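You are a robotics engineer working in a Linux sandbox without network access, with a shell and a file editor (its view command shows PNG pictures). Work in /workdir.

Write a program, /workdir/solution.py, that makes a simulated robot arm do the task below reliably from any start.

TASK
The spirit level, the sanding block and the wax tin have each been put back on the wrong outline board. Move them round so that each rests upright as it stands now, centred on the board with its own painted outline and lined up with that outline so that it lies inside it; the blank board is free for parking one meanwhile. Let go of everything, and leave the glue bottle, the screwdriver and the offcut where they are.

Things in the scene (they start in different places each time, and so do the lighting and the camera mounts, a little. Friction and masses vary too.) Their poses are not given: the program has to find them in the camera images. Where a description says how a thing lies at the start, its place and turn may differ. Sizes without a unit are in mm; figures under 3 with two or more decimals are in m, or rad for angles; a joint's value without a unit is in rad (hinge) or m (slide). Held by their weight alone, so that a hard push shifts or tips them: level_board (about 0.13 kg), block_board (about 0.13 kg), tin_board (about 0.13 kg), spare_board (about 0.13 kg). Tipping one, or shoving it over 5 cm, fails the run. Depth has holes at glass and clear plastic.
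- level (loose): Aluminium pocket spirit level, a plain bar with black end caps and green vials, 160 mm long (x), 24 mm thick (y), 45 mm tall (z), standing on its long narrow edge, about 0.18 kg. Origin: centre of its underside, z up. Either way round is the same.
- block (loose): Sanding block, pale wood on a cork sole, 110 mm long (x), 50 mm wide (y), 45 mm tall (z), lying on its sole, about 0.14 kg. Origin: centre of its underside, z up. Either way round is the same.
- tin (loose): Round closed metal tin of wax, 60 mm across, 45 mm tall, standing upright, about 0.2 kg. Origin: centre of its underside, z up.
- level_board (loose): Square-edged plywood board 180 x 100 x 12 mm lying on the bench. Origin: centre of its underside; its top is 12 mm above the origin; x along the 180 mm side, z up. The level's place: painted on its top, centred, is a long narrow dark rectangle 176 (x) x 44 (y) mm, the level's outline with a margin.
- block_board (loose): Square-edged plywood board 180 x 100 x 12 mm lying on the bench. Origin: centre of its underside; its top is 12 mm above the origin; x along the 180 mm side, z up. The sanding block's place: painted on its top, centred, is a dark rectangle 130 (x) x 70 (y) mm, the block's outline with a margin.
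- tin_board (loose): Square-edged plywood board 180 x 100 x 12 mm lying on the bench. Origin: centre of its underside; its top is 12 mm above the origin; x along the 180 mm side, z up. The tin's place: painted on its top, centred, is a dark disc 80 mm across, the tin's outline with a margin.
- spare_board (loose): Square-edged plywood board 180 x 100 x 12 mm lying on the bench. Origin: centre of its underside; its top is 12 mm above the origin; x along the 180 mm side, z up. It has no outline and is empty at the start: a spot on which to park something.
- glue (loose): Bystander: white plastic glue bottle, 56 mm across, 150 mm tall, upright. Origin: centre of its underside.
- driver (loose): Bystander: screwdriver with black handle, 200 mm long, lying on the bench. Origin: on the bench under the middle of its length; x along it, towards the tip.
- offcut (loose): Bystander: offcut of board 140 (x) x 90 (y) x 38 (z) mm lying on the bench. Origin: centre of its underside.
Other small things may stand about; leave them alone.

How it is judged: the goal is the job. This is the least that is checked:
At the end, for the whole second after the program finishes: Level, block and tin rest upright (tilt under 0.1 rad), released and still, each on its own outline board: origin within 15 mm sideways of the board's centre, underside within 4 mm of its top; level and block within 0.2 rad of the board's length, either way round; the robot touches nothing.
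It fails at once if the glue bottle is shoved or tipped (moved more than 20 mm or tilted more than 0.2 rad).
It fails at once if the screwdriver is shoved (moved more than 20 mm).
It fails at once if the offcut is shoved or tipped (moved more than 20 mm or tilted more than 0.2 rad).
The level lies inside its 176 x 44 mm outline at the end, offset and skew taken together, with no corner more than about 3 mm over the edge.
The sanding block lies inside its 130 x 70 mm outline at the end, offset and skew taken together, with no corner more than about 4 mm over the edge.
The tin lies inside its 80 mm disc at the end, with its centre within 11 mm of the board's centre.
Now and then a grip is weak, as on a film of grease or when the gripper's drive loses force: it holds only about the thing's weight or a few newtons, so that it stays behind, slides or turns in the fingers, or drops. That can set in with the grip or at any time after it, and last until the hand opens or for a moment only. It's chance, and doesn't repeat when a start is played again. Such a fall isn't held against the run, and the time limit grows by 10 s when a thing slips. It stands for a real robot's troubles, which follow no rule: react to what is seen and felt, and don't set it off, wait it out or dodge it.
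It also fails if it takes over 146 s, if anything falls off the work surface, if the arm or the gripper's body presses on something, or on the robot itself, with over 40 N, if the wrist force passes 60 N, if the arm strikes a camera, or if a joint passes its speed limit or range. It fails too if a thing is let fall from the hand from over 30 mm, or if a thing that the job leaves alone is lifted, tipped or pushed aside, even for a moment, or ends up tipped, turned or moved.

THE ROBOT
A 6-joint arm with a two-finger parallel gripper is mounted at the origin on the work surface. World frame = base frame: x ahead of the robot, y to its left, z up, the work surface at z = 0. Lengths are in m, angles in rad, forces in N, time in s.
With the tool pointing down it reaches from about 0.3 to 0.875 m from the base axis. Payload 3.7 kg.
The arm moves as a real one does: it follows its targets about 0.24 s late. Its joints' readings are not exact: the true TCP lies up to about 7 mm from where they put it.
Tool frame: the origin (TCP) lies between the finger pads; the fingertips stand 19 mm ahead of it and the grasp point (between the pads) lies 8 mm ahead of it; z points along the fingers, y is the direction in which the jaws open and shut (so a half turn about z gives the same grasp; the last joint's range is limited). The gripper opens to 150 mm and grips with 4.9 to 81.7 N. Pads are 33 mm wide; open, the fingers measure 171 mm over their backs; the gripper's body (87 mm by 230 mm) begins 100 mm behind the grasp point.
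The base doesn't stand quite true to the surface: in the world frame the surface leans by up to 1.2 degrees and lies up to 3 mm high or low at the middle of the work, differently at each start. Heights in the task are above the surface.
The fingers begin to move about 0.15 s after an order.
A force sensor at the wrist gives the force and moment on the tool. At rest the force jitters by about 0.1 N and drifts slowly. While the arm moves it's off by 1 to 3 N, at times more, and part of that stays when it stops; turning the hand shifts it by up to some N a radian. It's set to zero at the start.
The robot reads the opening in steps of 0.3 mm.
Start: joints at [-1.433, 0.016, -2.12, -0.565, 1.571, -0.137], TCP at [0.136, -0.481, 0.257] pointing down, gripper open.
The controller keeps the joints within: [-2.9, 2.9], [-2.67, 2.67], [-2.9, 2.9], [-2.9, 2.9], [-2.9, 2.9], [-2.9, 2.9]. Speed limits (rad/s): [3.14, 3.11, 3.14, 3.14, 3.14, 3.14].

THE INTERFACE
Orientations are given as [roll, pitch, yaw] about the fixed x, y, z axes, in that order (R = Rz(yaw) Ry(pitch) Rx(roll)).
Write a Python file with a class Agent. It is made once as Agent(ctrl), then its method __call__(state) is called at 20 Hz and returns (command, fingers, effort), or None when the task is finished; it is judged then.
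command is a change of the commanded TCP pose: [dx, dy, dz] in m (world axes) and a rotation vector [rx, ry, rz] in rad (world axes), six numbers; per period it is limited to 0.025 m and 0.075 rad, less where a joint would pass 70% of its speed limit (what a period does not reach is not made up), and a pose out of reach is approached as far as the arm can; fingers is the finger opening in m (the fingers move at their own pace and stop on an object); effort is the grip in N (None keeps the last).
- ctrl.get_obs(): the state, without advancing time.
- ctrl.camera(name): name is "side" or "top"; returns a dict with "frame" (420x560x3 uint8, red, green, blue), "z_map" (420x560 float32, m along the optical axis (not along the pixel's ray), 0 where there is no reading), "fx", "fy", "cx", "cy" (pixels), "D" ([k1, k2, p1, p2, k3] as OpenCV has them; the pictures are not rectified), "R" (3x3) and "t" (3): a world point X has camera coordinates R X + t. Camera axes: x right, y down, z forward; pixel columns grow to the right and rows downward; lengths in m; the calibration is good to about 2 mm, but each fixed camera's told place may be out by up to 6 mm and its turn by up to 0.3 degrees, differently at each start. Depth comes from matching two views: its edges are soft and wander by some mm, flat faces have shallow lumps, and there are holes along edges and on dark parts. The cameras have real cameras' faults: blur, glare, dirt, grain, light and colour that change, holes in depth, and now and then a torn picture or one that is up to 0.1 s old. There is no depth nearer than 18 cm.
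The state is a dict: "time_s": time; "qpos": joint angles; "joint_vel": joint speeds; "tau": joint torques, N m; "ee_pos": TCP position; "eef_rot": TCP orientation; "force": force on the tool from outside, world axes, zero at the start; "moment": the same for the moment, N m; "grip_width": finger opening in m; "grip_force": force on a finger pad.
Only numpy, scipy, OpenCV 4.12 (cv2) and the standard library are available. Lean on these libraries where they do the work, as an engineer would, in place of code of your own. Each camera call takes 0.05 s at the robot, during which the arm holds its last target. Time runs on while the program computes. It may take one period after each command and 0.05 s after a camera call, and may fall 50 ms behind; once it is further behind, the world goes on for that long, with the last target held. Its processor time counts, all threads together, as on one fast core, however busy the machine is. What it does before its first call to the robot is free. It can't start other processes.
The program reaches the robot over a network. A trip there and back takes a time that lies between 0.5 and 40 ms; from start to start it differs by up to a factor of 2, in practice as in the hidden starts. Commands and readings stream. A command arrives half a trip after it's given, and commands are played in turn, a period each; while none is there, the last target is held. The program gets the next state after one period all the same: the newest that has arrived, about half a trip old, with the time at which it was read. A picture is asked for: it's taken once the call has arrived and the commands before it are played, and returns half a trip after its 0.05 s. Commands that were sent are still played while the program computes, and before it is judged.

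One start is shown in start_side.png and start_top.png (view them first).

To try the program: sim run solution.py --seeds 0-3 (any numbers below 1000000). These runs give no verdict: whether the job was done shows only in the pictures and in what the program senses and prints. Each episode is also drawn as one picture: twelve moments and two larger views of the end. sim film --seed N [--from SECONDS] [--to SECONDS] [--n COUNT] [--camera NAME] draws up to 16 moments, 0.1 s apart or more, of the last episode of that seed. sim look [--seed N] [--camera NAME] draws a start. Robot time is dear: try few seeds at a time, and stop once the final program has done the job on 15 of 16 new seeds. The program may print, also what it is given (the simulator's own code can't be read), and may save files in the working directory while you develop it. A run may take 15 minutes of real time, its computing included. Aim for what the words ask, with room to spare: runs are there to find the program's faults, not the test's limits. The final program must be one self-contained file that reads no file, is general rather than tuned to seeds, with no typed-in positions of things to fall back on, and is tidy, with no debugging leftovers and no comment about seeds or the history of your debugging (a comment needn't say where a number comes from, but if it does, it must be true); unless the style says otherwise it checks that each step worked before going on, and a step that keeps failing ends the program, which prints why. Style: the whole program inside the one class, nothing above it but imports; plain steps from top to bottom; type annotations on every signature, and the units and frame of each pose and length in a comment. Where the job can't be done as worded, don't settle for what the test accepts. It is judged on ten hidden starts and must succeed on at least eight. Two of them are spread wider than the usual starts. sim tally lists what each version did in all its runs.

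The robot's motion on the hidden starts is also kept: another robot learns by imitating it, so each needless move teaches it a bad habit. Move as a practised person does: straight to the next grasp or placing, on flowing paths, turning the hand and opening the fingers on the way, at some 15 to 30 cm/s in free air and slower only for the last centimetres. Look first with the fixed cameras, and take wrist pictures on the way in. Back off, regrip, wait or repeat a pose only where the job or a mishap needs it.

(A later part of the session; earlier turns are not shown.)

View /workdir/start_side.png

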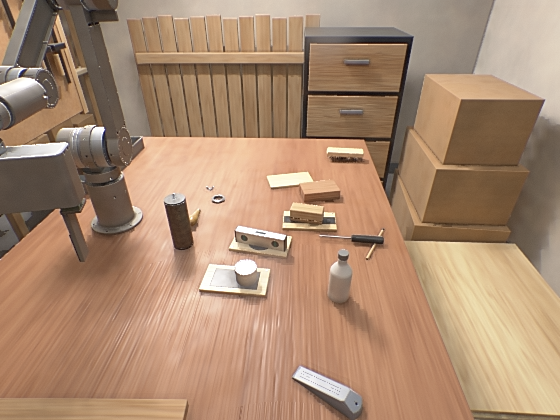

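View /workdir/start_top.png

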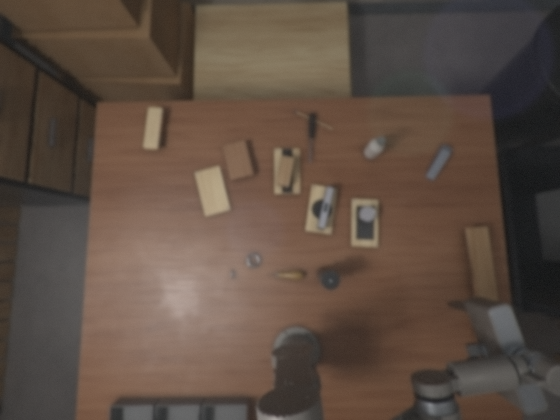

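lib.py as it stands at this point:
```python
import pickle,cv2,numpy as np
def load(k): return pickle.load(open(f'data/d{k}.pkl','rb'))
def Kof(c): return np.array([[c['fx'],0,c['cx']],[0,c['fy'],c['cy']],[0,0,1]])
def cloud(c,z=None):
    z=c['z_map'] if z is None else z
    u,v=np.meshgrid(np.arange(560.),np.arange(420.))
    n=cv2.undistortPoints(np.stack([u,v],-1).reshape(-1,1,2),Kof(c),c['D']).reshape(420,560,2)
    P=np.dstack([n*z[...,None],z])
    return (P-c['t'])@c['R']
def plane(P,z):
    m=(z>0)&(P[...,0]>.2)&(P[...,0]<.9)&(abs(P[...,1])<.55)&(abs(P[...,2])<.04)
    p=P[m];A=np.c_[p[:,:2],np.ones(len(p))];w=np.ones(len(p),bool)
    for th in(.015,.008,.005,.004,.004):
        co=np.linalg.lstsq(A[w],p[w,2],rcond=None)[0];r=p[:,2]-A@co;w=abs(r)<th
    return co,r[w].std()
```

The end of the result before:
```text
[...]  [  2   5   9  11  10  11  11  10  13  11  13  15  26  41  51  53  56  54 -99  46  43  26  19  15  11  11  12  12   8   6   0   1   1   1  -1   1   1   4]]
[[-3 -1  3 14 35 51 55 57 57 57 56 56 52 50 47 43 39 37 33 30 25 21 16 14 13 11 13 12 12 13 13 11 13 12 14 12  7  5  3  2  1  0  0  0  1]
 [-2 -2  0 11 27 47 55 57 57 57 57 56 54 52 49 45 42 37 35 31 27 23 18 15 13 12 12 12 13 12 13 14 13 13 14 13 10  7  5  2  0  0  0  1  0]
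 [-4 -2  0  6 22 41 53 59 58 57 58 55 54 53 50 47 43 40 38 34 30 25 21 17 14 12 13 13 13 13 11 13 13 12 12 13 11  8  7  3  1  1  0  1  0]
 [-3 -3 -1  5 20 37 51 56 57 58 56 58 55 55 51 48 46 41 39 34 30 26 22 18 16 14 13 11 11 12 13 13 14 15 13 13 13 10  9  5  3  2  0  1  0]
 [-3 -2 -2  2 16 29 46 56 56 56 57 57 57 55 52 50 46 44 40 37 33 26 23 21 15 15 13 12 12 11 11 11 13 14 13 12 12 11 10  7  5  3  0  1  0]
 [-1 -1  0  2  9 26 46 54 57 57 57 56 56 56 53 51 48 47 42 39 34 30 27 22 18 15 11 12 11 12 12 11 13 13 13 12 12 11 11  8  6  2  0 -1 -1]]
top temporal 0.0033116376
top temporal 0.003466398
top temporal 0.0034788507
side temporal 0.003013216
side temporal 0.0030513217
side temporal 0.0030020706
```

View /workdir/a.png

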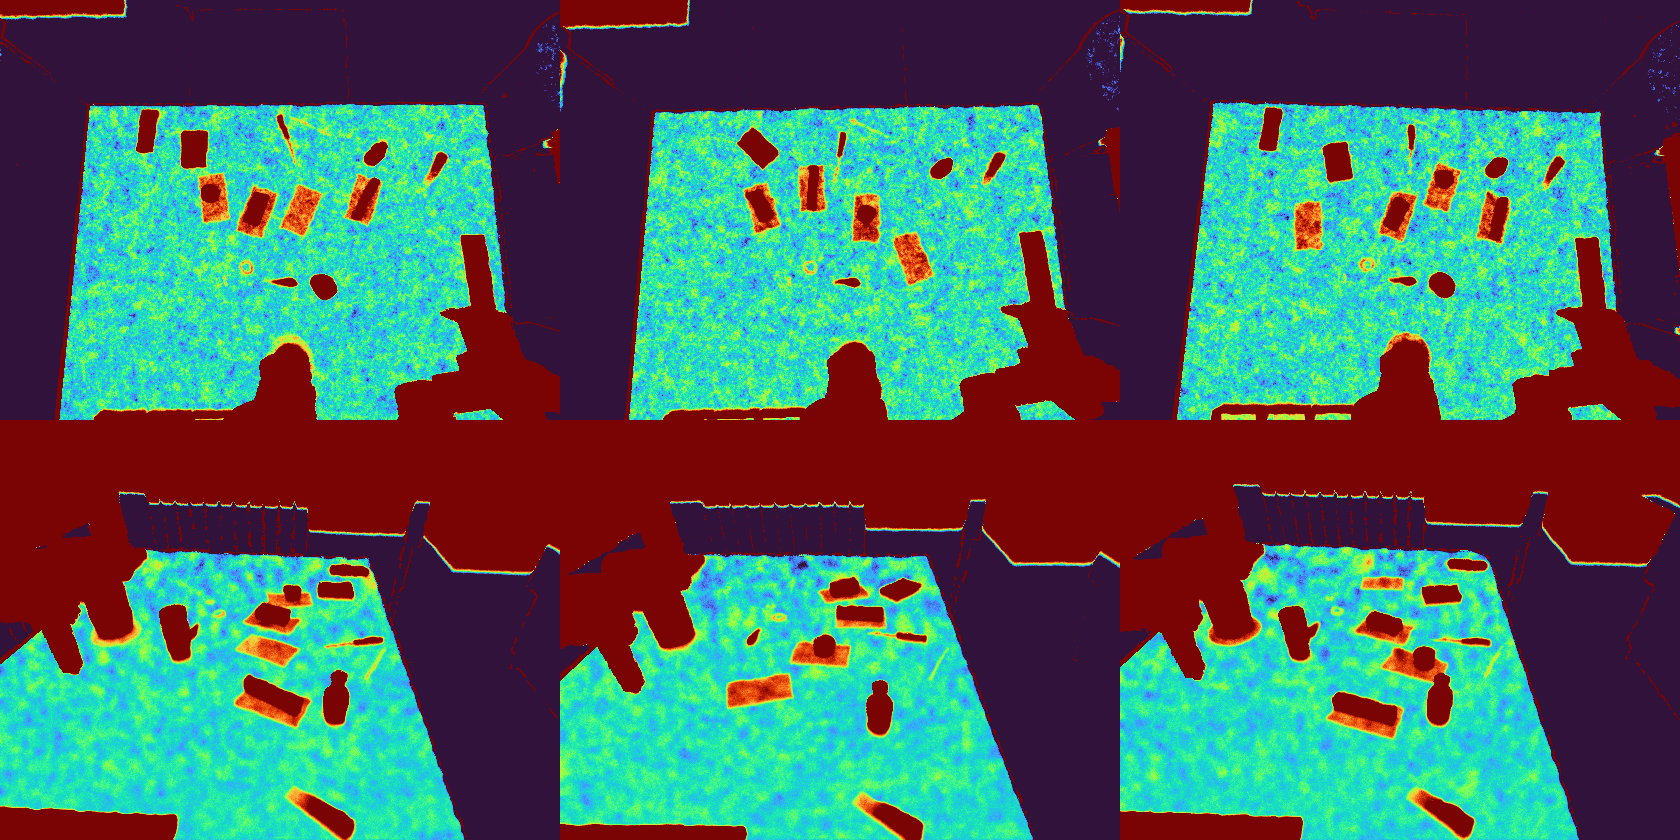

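```bash
cd /workdir; cat > proto.py <<'E'
from lib import *
import time,warnings;warnings.simplefilter('ignore')
from scipy.spatial.transform import Rotation as Rot
from scipy.optimize import least_squares
from scipy import ndimage
SZ={'level':(.16,.024,.045),'block':(.11,.05,.045),'tin':(.06,.06,.045),'board':(.18,.1,.012)}
def view(fr):
    c=fr[0];zs=np.array([f['z_map'] for f in fr]);zs[zs==0]=np.nan
    z=np.nan_to_num(np.nanmedian(zs,0));P=cloud(c,z);co,_=plane(P,z)
    n=np.array([-co[0],-co[1],1]);n/=np.linalg.norm(n)
    Q=Rot.align_vectors([n],[[0,0,1]])[0].as_matrix();p0=np.array([.55,0,.55*co[0]+co[2]])
    R=c['R']@Q;t=c['t']+c['R']@(p0-Q@[.55,0,0])
    cc=dict(c,R=R,t=t);o=-R.T@t
    rays=(cloud(cc,np.ones_like(z))-o).astype(np.float32)
    return dict(z=z,o=o,rays=rays,R=R,t=t,K=Kof(c),D=c['D'],P=o+rays*z[...,None],rgb=np.mean([f['frame'] for f in fr],0).astype(np.float32),co=co)
def proj(v,X): return cv2.projectPoints(np.asarray(X,float).reshape(-1,3),cv2.Rodrigues(v['R'])[0],v['t'],v['K'],v['D'])[0].reshape(-1,2)
def corners(kind,p,m=0):
    L,W,H=SZ[kind];c,s=np.cos(p[3]),np.sin(p[3])
    q=np.array([[a*(L/2+m),b*(W/2+m),h*H] for h in(0,1) for a,b in((1,1),(1,-1),(-1,-1),(-1,1))])
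    return q@np.array([[c,s,0],[-s,c,0],[0,0,1]])+p[:3]
def cast(o,rays,kind,p):
    L,W,H=SZ[kind];c,s=np.cos(p[3]),np.sin(p[3]);M=np.array([[c,-s,0],[s,c,0],[0,0,1]],np.float32)
    oo=((o-p[:3]-[0,0,H/2])@M).astype(np.float32);d=(M.T@rays)
    h=np.float32([L/2,W/2,H/2]);inv=1/d;mid=-oo[:,None]*inv;half=h[:,None]*abs(inv)
    a,b=mid-half,mid+half
    if kind=='tin':
        A=d[0]**2+d[1]**2;m=-(oo[0]*d[0]+oo[1]*d[1])/A;q=m*m-(oo[0]**2+oo[1]**2-h[0]**2)/A
        r=np.sign(q)*np.sqrt(abs(q));a[:2]=m-r;b[:2]=m+r
    a=a.max(0);return np.where(a<b.min(0),a,9)
def fit(v,kind,p,others,sig=1.,free=(0,1,3),ret=False):
    uv=proj(v,corners(kind,p,.02));x0,y0=uv.min(0).astype(int)-2;x1,y1=uv.max(0).astype(int)+3
    rr=v['rays'][y0:y1,x0:x1];z=v['z'][y0:y1,x0:x1];r2=cv2.resize(rr,None,fx=2,fy=2);sh=r2.shape[:2];r2=r2.reshape(-1,3).T.copy()
    bg=(-v['o'][2]/r2[2]).astype(np.float32)
    for k,q in others: bg=np.minimum(bg,cast(v['o'],r2,k,q))
    ok=z>0
    def res(q):
        im=np.minimum(bg,cast(v['o'],r2,kind,q)).reshape(sh)
        im=cv2.GaussianBlur(cv2.resize(im,None,fx=.5,fy=.5,interpolation=cv2.INTER_AREA),(0,0),sig)
        return ((im-z)*-rr[...,2])[ok]
    p=p.copy();free=[i for i in free if not(kind=='tin' and i==3)];st=np.diag([.002,.002,.002,.03])[free]
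    for it in range(8):
        r=res(p);J=np.array([(res(p+s)-res(p-s))/2 for s in st]).T
        w=1/np.sqrt(1+(r/(.004+.5*np.linalg.norm(J,axis=1)*2))**2)
        dx=-np.linalg.lstsq(J*w[:,None],r*w,rcond=None)[0];p+=dx@st
        if abs(dx).max()<.05:break
    if ret:
        im=np.zeros(z.shape);im[ok]=res(p);return p,im
    return p
G=.003;X0,Y0=.2,-.65;NX,NY=260,434
def hmap(v):
    P=v['P'][v['z']>0];ij=np.round((P[:,:2]-[X0,Y0])/G).astype(int);m=(ij>=0).all(1)&(ij<[NX,NY]).all(1)
    H=np.full((NX,NY),-1,np.float32);np.maximum.at(H,tuple(ij[m].T),P[m,2].astype(np.float32))
    idx=ndimage.distance_transform_edt(H==-1,return_distances=False,return_indices=True)
    return H[tuple(idx)]
def detect(v):
    H=hmap(v)
    lab,n=ndimage.label((H>.042));th={}
    for i in range(1,n+1):
        m=lab==i
        if m.sum()<100 or abs(np.percentile(H[m],75)-.057)>.006: continue
        (cx,cy),(a,b),an=cv2.minAreaRect(np.argwhere(m).astype(np.float32));an=np.radians(an)
        if a<b:a,b,an=b,a,an+np.pi/2
        for k in('level','block','tin'):
            e=np.hypot(a*G-SZ[k][0],b*G-SZ[k][1])
            if e<.02 and (k not in th or e<th[k][0]): th[k]=(e,np.array([X0+cx*G,Y0+cy*G,.012,(an+np.pi/2)%np.pi-np.pi/2]))
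    th={k:x[1] for k,x in th.items()}
    E=np.where(H<.02,np.clip((H-.006)/.006,-1,1),0).astype(np.float32)
    g=np.arange(-42,43)*G;gx,gy=np.meshgrid(g,g,indexing='ij');angs=np.radians(np.arange(-90,90,6));S=[]
    for a in angs:
        u=abs(gx*np.cos(a)+gy*np.sin(a))-.09;w=abs(-gx*np.sin(a)+gy*np.cos(a))-.05;dd=np.maximum(u,w)
        k=(dd<0)/(dd<0).sum()-((dd>0)&(dd<.012))/((dd>0)&(dd<.012)).sum()
        S.append(cv2.filter2D(E,-1,k.astype(np.float32)/2))
    S=np.array(S);best=S.max(0);bs=[];sc=[]
    for i in range(5):
        ij=np.unravel_index(best.argmax(),best.shape);sc.append(best[ij]);bs.append(np.array([X0+ij[0]*G,Y0+ij[1]*G,0,angs[S[:,ij[0],ij[1]].argmax()]]))
        cv2.circle(best,(int(ij[1]),int(ij[0])),30,-1,-1)
    return th,bs[:4],np.round(sc,2),H
if __name__=='__main__':
  np.set_printoptions(suppress=True,precision=1,linewidth=200);tiles={'top':[],'side':[]}
  for s in range(12):
    d=load(s);vt,vs=view(d['top']),view(d['side']);t=time.time();th,bs,sc,H=detect(vt);t1=time.time()
    al=[(k,p) for k,p in th.items()]+[('board',b) for b in bs];out={}
    for nm,v in(('top',vt),('side',vs)):
        al=list(al)
        for rep in range(2):
          for i,(k,p) in enumerate(al): al[i]=(k,fit(v,k,p,[x for j,x in enumerate(al) if j!=i and np.linalg.norm(x[1][:2]-p[:2])<.25]))
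        out[nm]=np.array([p for k,p in al])
        im=cv2.resize(np.clip(v['rgb']*150/v['rgb'][170:260,200:380].mean(),0,255).astype(np.uint8)[...,::-1],None,fx=4,fy=4,interpolation=cv2.INTER_CUBIC)
        for k,p in al:
            uv=(proj(v,corners(k,p))+.5)*4-.5;cv2.polylines(im,[np.int32(uv[4:]*16)],True,(0,255,0),1,cv2.LINE_AA,4)
        tiles[nm].append(im[600:1120,680:1680] if nm=='top' else im[600:1400,600:1400])
    a,b=out['top'],out['side'];za=a[:,0]+1j*a[:,1];zb=b[:,0]+1j*b[:,1];off=zb.mean()-za.mean();ro=np.vdot(za-za.mean(),zb-zb.mean())/np.vdot(za-za.mean(),za-za.mean())
    r=zb-zb.mean()-(za-za.mean())*ro
    print(s,list(th),sc*100,'t %.2f %.2f'%(t1-t,time.time()-t1),'off',np.round(off*1000,1),'rot %.2f sc %.3f'%(np.degrees(np.angle(ro)),abs(ro)));print('   dx',r.real*1000,'dy',r.imag*1000,'dyaw',np.degrees(b[:,3]-a[:,3]))
  cv2.imwrite('a.png',np.vstack([np.hstack(tiles['top'][i:i+2]) for i in(0,2,4)]));cv2.imwrite('b.png',np.vstack([np.hstack(tiles['side'][i:i+2]) for i in(0,2)]))
E
python3 proto.py
```

View /workdir/a.png

View /workdir/b.png

```text
0 ['block', 'level', 'tin'] [69. 61. 59. 50. 37.] t 0.21 0.09 off (-6.6+5.3j) rot 0.10 sc 1.006
   dx [-0.9  0.4  0.9 -0.2 -1.7 -1.1  2.5] dy [-1.3 -0.5 -0.6 -1.9  2.6  1.9 -0.4] dyaw [ 0.2  2.2  0.   0.6 -0.4 -1.2  1.4]
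1 ['tin', 'block', 'level'] [68. 59. 54. 51. 39.] t 0.20 0.08 off (7.1-9.2j) rot -0.47 sc 1.010
   dx [ 1.1 -0.4 -0.1 -0.8 -0.3 -0.1  0.6] dy [ 1.5  1.4  0.4 -0.9 -0.1  0.  -2.3] dyaw [ 0.   2.5  2.8 -2.4 -0.6 -1.4  1.5]
2 ['level', 'block', 'tin'] [66. 59. 52. 50. 39.] t 0.19 0.09 off (-6.5+7.7j) rot -2.04 sc 0.984
   dx [-11.2  -1.5   8.4 -11.1   7.6  -2.    9.8] dy [10.3 -7.5  3.5  1.4 -0.5 -0.8 -6.4] dyaw [ 6.9 -0.3  0.  -1.8 -2.2  1.1 -0.2]
3 ['level', 'block', 'tin'] [66. 61. 52. 49. 38.] t 0.19 0.07 off (1.3+4.8j) rot -0.05 sc 1.002
   dx [-0.5 -0.2 -0.6  0.8  0.4  0.7 -0.6] dy [-4.  -0.4  1.9 -2.6  1.4  0.7  3. ] dyaw [ 0.   0.2  0.   3.1 -1.3 -0.3  0. ]
4 ['block', 'level', 'tin'] [70. 57. 54. 43. 39.] t 0.19 0.08 off (0.2+3.1j) rot 1.02 sc 1.016
   dx [ 3.1 -1.3 -0.6  5.7  0.7 -6.6 -1.1] dy [-11.7   1.4  -2.   -3.8   0.1   2.3  13.7] dyaw [-6.   1.5  0.   2.   0.9  0.9 -4.4]
5 ['block', 'tin', 'level'] [65. 60. 53. 51. 39.] t 0.19 0.07 off (-1+3j) rot 0.42 sc 1.008
   dx [-0.1  1.2 -0.2 -2.7 -1.9  2.3  1.4] dy [-1.7  2.9 -2.4 -1.6  0.2  0.5  2.2] dyaw [-0.5  0.   2.4 -1.9 -1.1  1.8  2. ]
6 ['level', 'tin', 'block'] [69. 61. 55. 49. 40.] t 0.19 0.08 off (5.7+7.4j) rot -0.32 sc 1.000
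   dx [-0.8 -2.1  1.7  1.5  0.1  2.  -2.4] dy [ 0.2  1.9 -0.9 -0.2 -0.3  0.1 -0.7] dyaw [-0.9  0.   1.8 -0.8 -1.6 -0.2  2.1]
7 ['level', 'block', 'tin'] [67. 59. 54. 50. 41.] t 0.19 0.08 off (-7.9+2.8j) rot -2.01 sc 0.981
   dx [ -9.8   6.3  -1.6   9.2  -1.2   7.7 -10.4] dy [11.8 -7.6  1.9 -8.3  1.4 -6.9  7.5] dyaw [ 5.8  0.5  0.  -1.  -2.5 -1.5  1.9]
8 ['level', 'block', 'tin'] [69. 61. 54. 51. 39.] t 0.20 0.08 off (0.8-6.6j) rot -0.35 sc 1.002
   dx [-0.1 -0.4 -1.3  0.   1.3 -0.4  0.9] dy [ 0.8 -1.9 -0.9  0.5  0.6  0.5  0.4] dyaw [-0.4 -1.2  0.   3.9  0.2  0.3 -1.5]
9 ['block', 'tin', 'level'] [69. 57. 54. 50. 38.] t 0.20 0.09 off (-11+1.2j) rot 0.30 sc 1.006
   dx [-0.  -0.6  0.3 -2.1  1.9  0.6 -0.1] dy [-1.4 -1.8  0.6 -1.2  1.2  1.1  1.5] dyaw [-1.5  0.   1.1  3.3  5.2 -0.3 -0.3]
10 ['level', 'tin', 'block'] [67. 60. 51. 51. 41.] t 0.19 0.09 off (-2.9+7.5j) rot 0.44 sc 1.010
   dx [ 1.7 -0.2  0.4  2.  -2.1 -0.5 -1.2] dy [-0.8  0.8 -1.8 -0.4  0.6  0.3  1.3] dyaw [-0.1  0.  -1.3  0.4 -0.4  1.1  2.9]
11 ['tin', 'level', 'block'] [68. 59. 55. 53. 38.] t 0.20 0.09 off (7.6-7.9j) rot -0.05 sc 0.997
   dx [-1.1 -1.8  1.4 -0.9  3.4 -2.5  1.4] dy [-1.8 -1.  -0.6  0.6 -0.5  3.5 -0.2] dyaw [ 0.   1.2  1.9 -0.1  0.8 -0.1 -0.4]
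```

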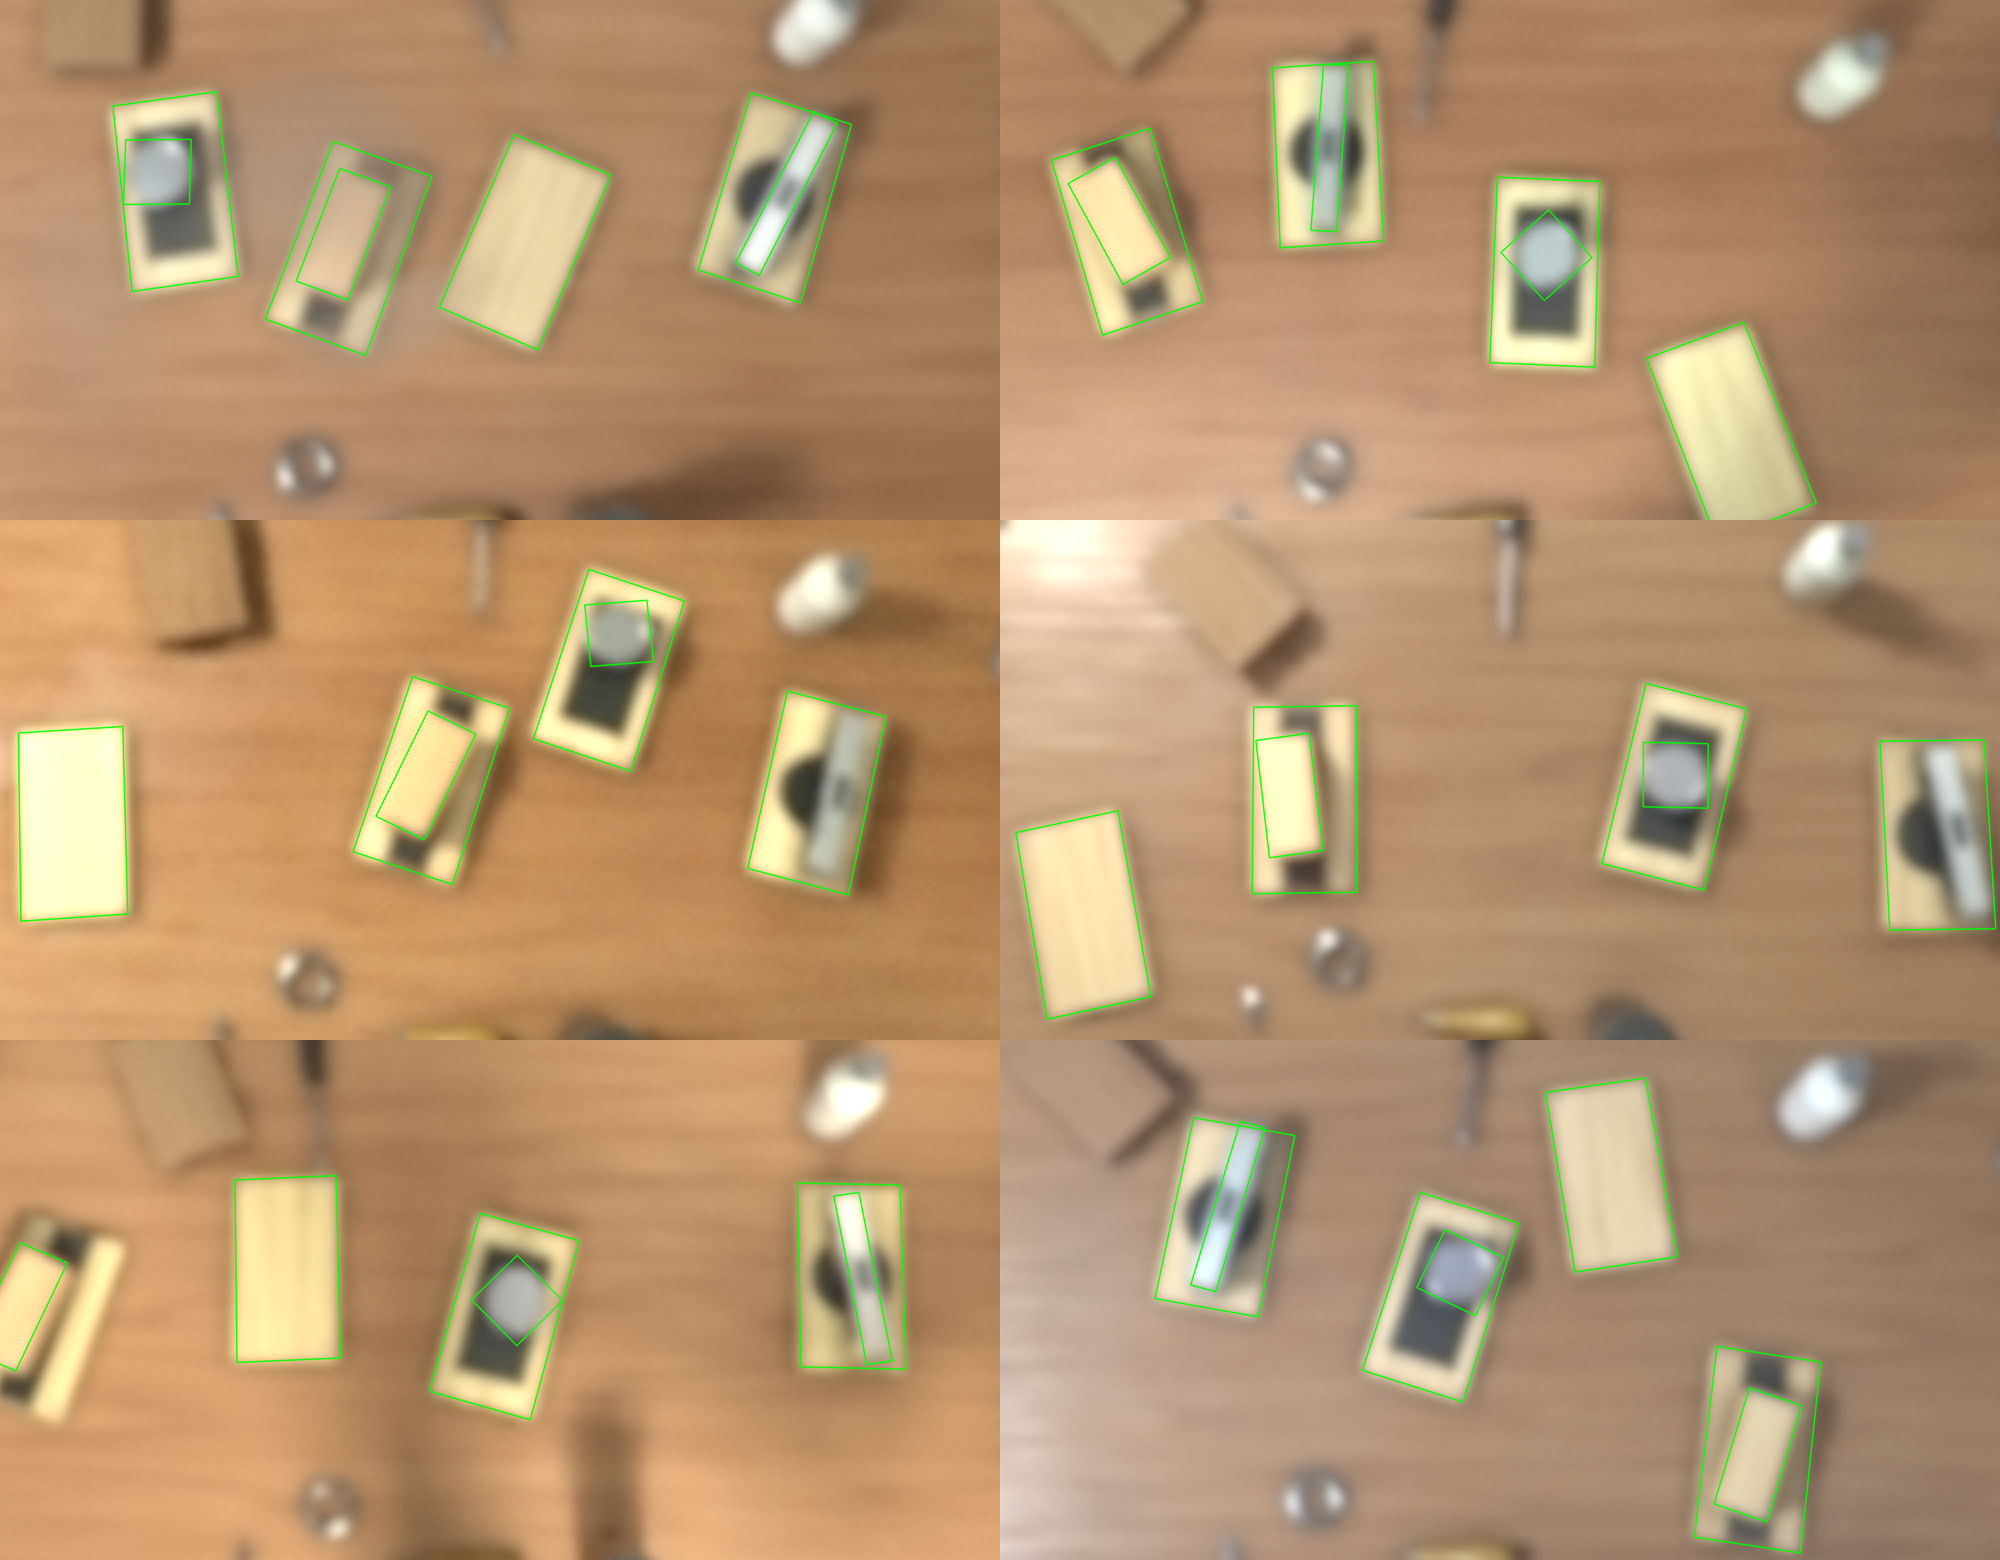

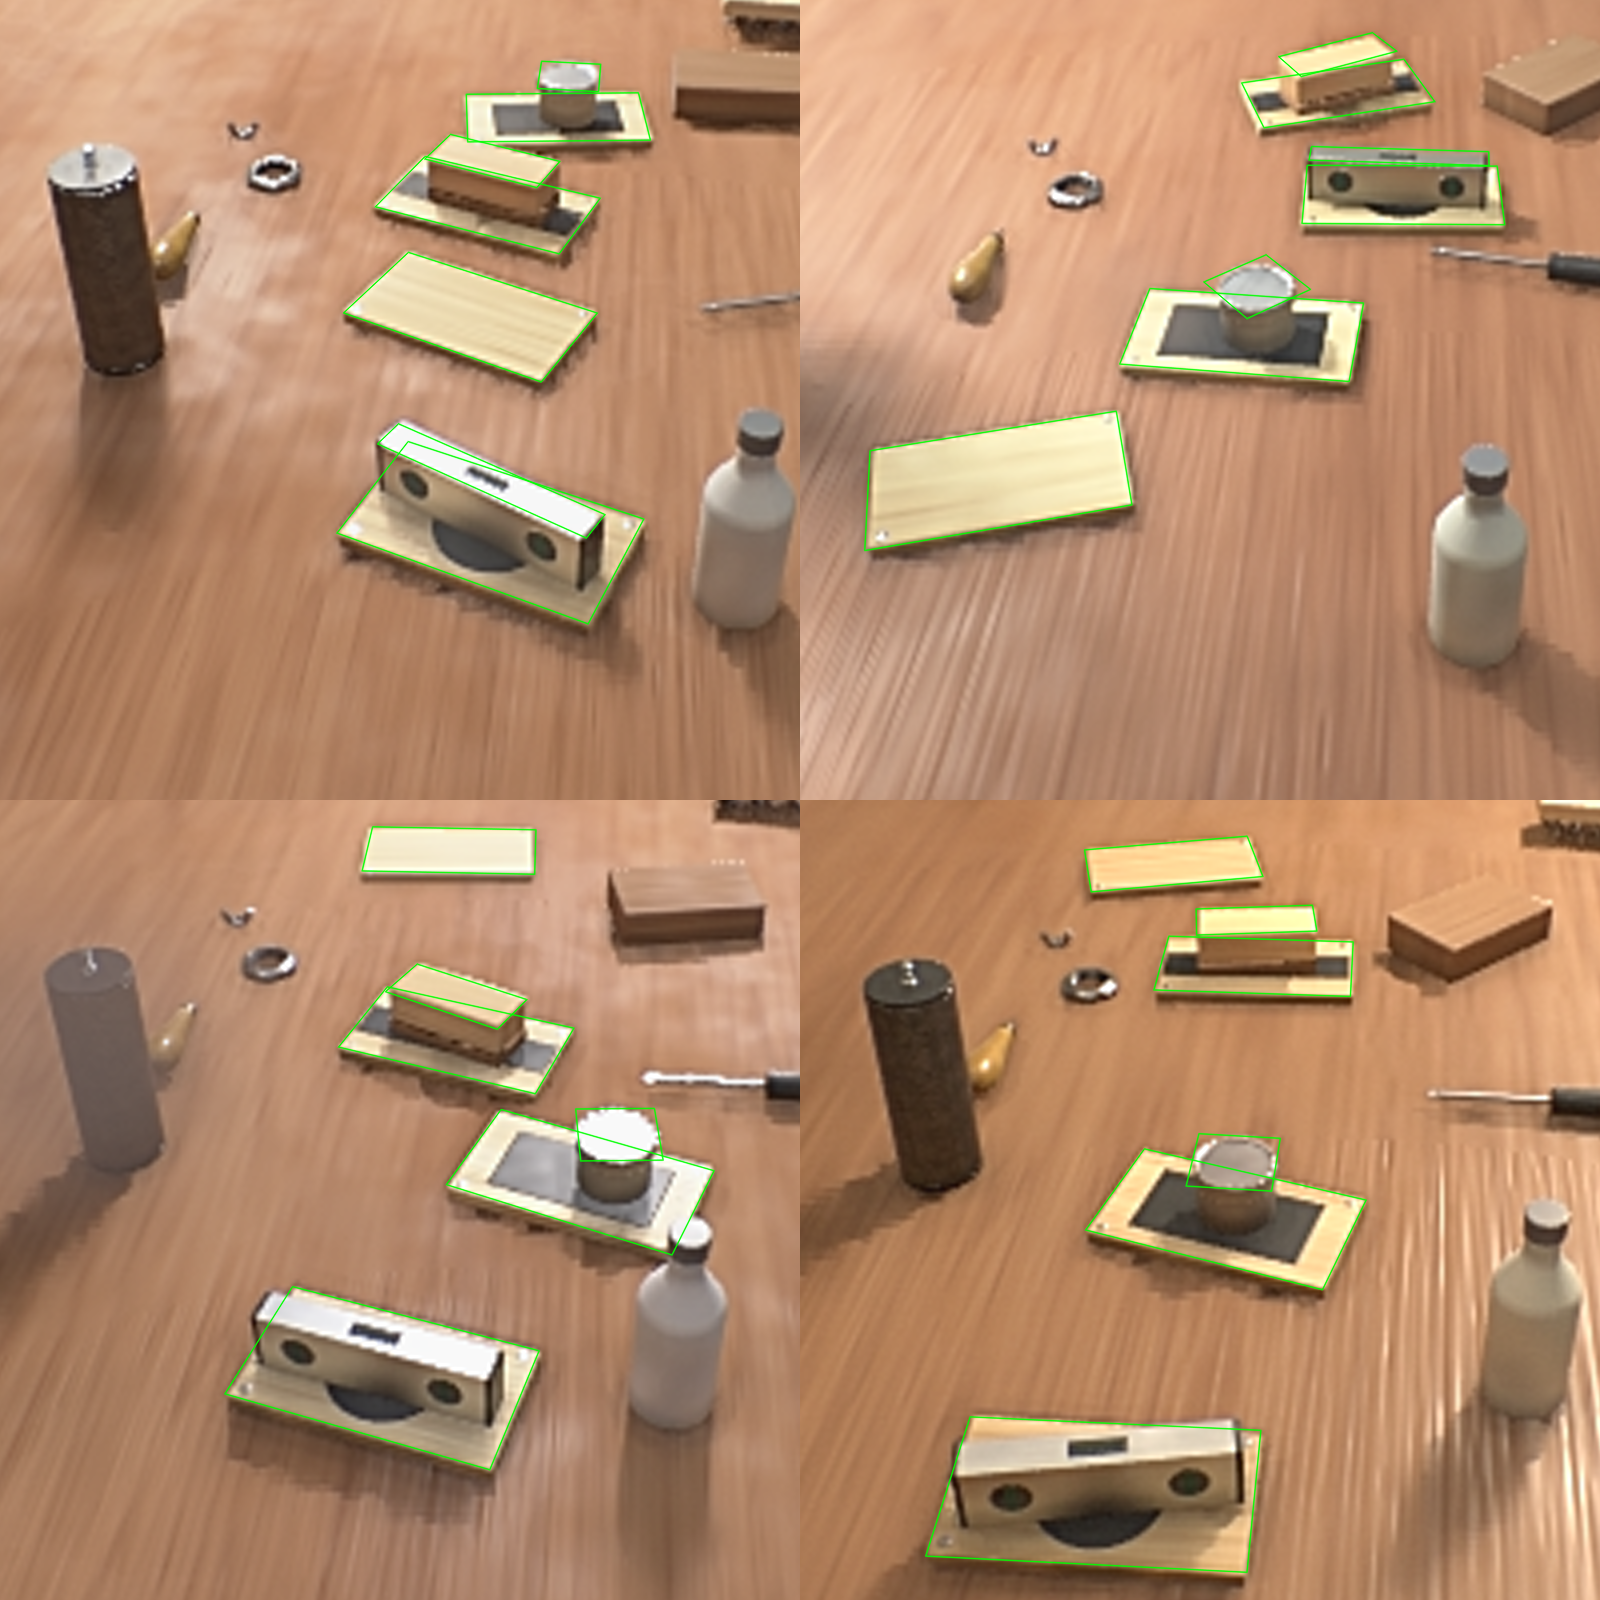

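```bash
cd /workdir; cat > exp1.py <<'E'
import sys; sys.path.insert(0,'/workdir')
import numpy as np,pickle,os
from proto import *
class Agent:
    def __init__(s,ctrl): s.c=ctrl;s.g=s.run();s.log=[];s.pics=[];s.w=.15;s.e=25
    def __call__(s,st):
        s.s=st;s.log.append((st,None if not hasattr(s,'p') else s.p.copy(),s.w))
        r=next(s.g,None)
        if r is None:
            k=0
            while os.path.exists(f'data/e{k}.pkl'):k+=1
            pickle.dump((s.log,s.pics,s.info),open(f'data/e{k}.pkl','wb'));print('saved',k)
        return r
    def go(s,q,v=.25):
        p0=s.p.copy();T=max(1.6*np.linalg.norm(q[:3]-p0[:3])/v,abs(q[3]-p0[3])*1.6,.3);n=int(T*20)+1
        for i in range(1,n+1):
            u=i/n;u=u*u*(3-2*u);p=p0+(q-p0)*u;d=p-s.p;s.p=p
            yield np.array([d[0],d[1],d[2],0,0,d[3]]),s.w,s.e
    def wait(s,n):
        for i in range(n): yield np.zeros(6),s.w,s.e
    def snap(s,tag,n=3):
        r={c:[s.c.camera(c) for i in range(n)] for c in('top','side')};s.pics.append((tag,s.s,r));return r
    def run(s):
        s.p=np.r_[s.s['ee_pos'],s.s['eef_rot'][2]];r=s.snap('start',5);v=view(r['top']);th,bs,sc,H=detect(v)
        al=[(k,p) for k,p in th.items()]+[('board',b) for b in bs]
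        for i,(k,p) in enumerate(al): al[i]=(k,fit(v,k,p,[x for j,x in enumerate(al) if j!=i and np.linalg.norm(x[1][:2]-p[:2])<.25]))
        th=dict(al[:3]);bs=[b for _,b in al[3:]];s.info=(th,bs);co=v['co']
        on={k:int(np.argmin([np.linalg.norm(b[:2]-p[:2]) for b in bs])) for k,p in th.items()}
        sp=[i for i in range(4) if i not in on.values()][0]
        Z=lambda p,h:np.array([p[0],p[1],h+co[0]*(p[0]-.55)+co[1]*p[1],p[3]])
        th['tin'][3]=0
        for k,b in(('block',sp),('level',on['block']),('tin',on['level']),('block',on['tin'])):
            p=th[k];B=bs[b];s.w=SZ[k][1]+.05
            yield from s.go(Z(p,.2 if s.p[2]>.2 else .12));yield from s.go(Z(p,.05));yield from s.wait(8);s.snap('pre '+k)
            s.w=0;yield from s.wait(20);s.snap('grip '+k)
            yield from s.go(Z(p,.13));yield from s.go(Z(B,.13));yield from s.go(Z(B,.065));yield from s.wait(8);s.snap('hover '+k)
            f0=s.s['force'][2]
            for i in range(40):
                s.p[2]-=.00075;yield np.array([0,0,-.00075,0,0,0]),s.w,s.e
                if s.s['force'][2]-f0>4:break
            yield from s.wait(8);s.w=SZ[k][1]+.05;yield from s.wait(14);yield from s.go(Z(B,.12));th[k]=B.copy()
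        yield from s.go(np.array([.3,-.45,.3,-1]));yield from s.wait(8);s.snap('end',5)
E
sim run exp1.py --seeds 0-1; ls pics
```

```text
seed 0: stopped at 55.43 s: the program stopped with an error, or used up its computing time (55.43 s, 0.34 s of it while the program computed)
  peaks (forces smoothed over 0.04 s; joint_speed as a share of its limit): {'wrist_N': 34.03, 'joint_speed': 0.22}
  printed:
    Traceback (most recent call last):
      File "/workdir/exp1.py", line 12, in __call__
        pickle.dump((s.log,s.pics,s.info),open(f'data/e{k}.pkl','wb'));print('saved',k)
        ~~~~~~~~~~~^^^^^^^^^^^^^^^^^^^^^^^^^^^^^^^^^^^^^^^^^^^^^^^^^^^
    OSError: [Errno 27] File too large
seed 1: stopped at 57.33 s: the program stopped with an error, or used up its computing time (57.33 s, 0.33 s of it while the program computed)
  peaks (forces smoothed over 0.04 s; joint_speed as a share of its limit): {'wrist_N': 46.43, 'joint_speed': 0.32}
  printed:
    Traceback (most recent call last):
      File "/workdir/exp1.py", line 12, in __call__
        pickle.dump((s.log,s.pics,s.info),open(f'data/e{k}.pkl','wb'));print('saved',k)
        ~~~~~~~~~~~^^^^^^^^^^^^^^^^^^^^^^^^^^^^^^^^^^^^^^^^^^^^^^^^^^^
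    OSError: [Errno 27] File too large
seed 0 drawn, picture: /workdir/pics/film_14_0.png
seed 1 drawn, picture: /workdir/pics/film_14_1.png
2 run
film_14_0.png
film_14_1.png
```

View /workdir/pics/film_14_0.png

```bash
cd /workdir; ls -la data/e*; df -h . | tail -1; cat > rescue.py <<'E'
import pickle,io,numpy as np
for k in (0,1):
    u=pickle._Unpickler(open(f'data/e{k}.pkl','rb'))
    try: u.load()
    except Exception as e: print(type(e))
    st=[x for m in u.metastack+[u.stack] for x in m]
    log=st[0];pics=[x for x in st if isinstance(x,tuple) and len(x)==3 and isinstance(x[0],str)]
    print(len(log),[p[0] for p in pics]);pickle.dump((log,pics),open(f'data/r{k}.pkl','wb'))
E
python3 rescue.py
```

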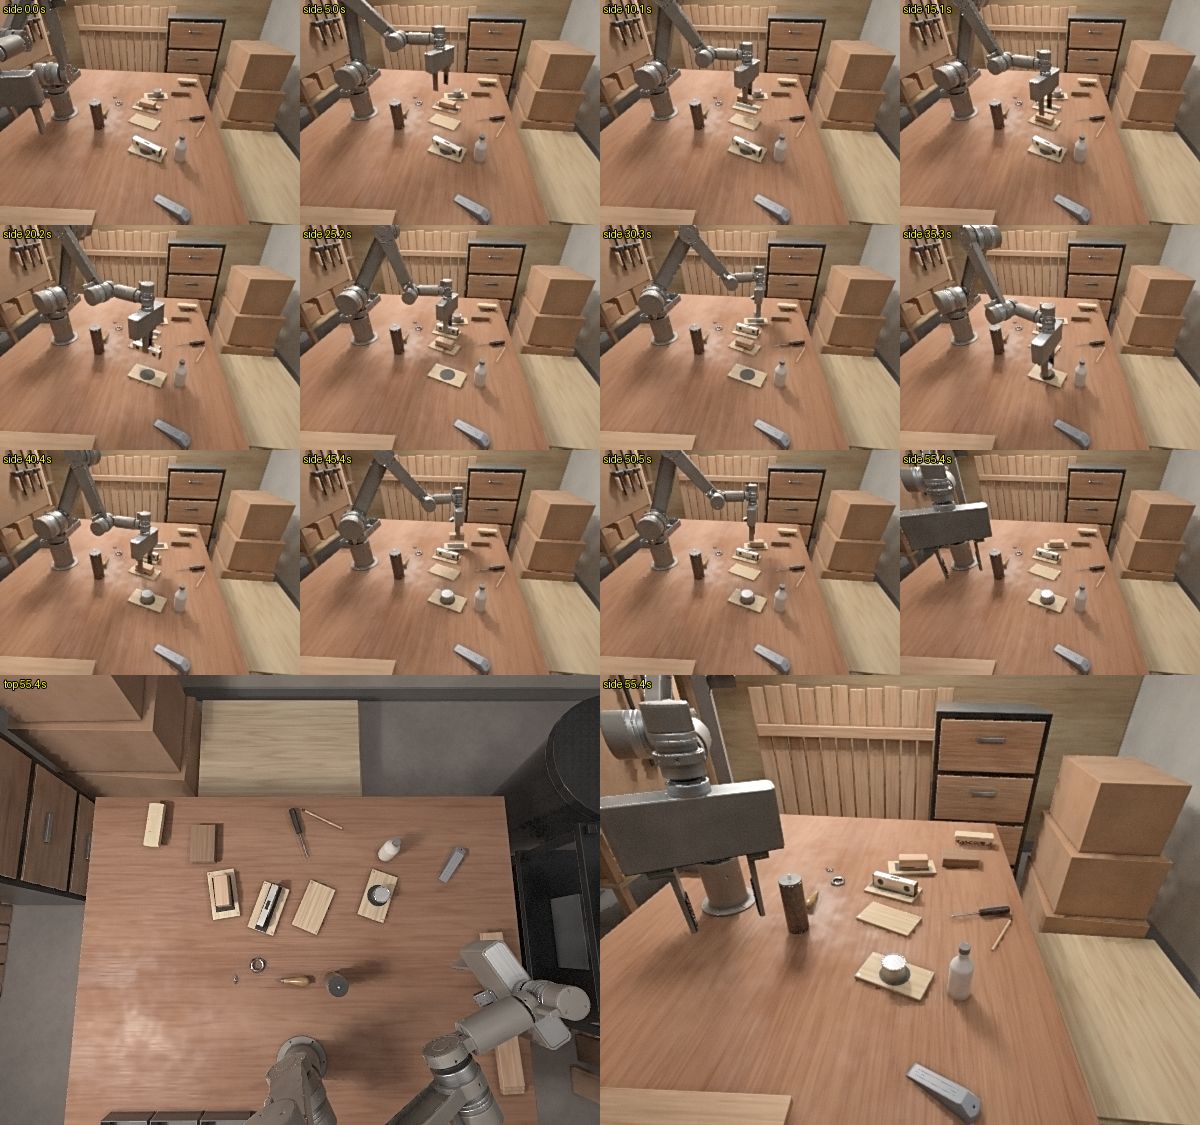

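```text
-rw-r--r-- 1 agent agent 67108864 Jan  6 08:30 data/e0.pkl
-rw-r--r-- 1 agent agent 67108864 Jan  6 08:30 data/e1.pkl
/dev/vda        252G  2.3G   79G   3% /
<class 'EOFError'>
986 ['start', 'pre block', 'grip block', 'hover block', 'pre level', 'grip level']
<class 'EOFError'>
1030 ['start', 'pre block', 'grip block', 'hover block', 'pre level', 'grip level']
```

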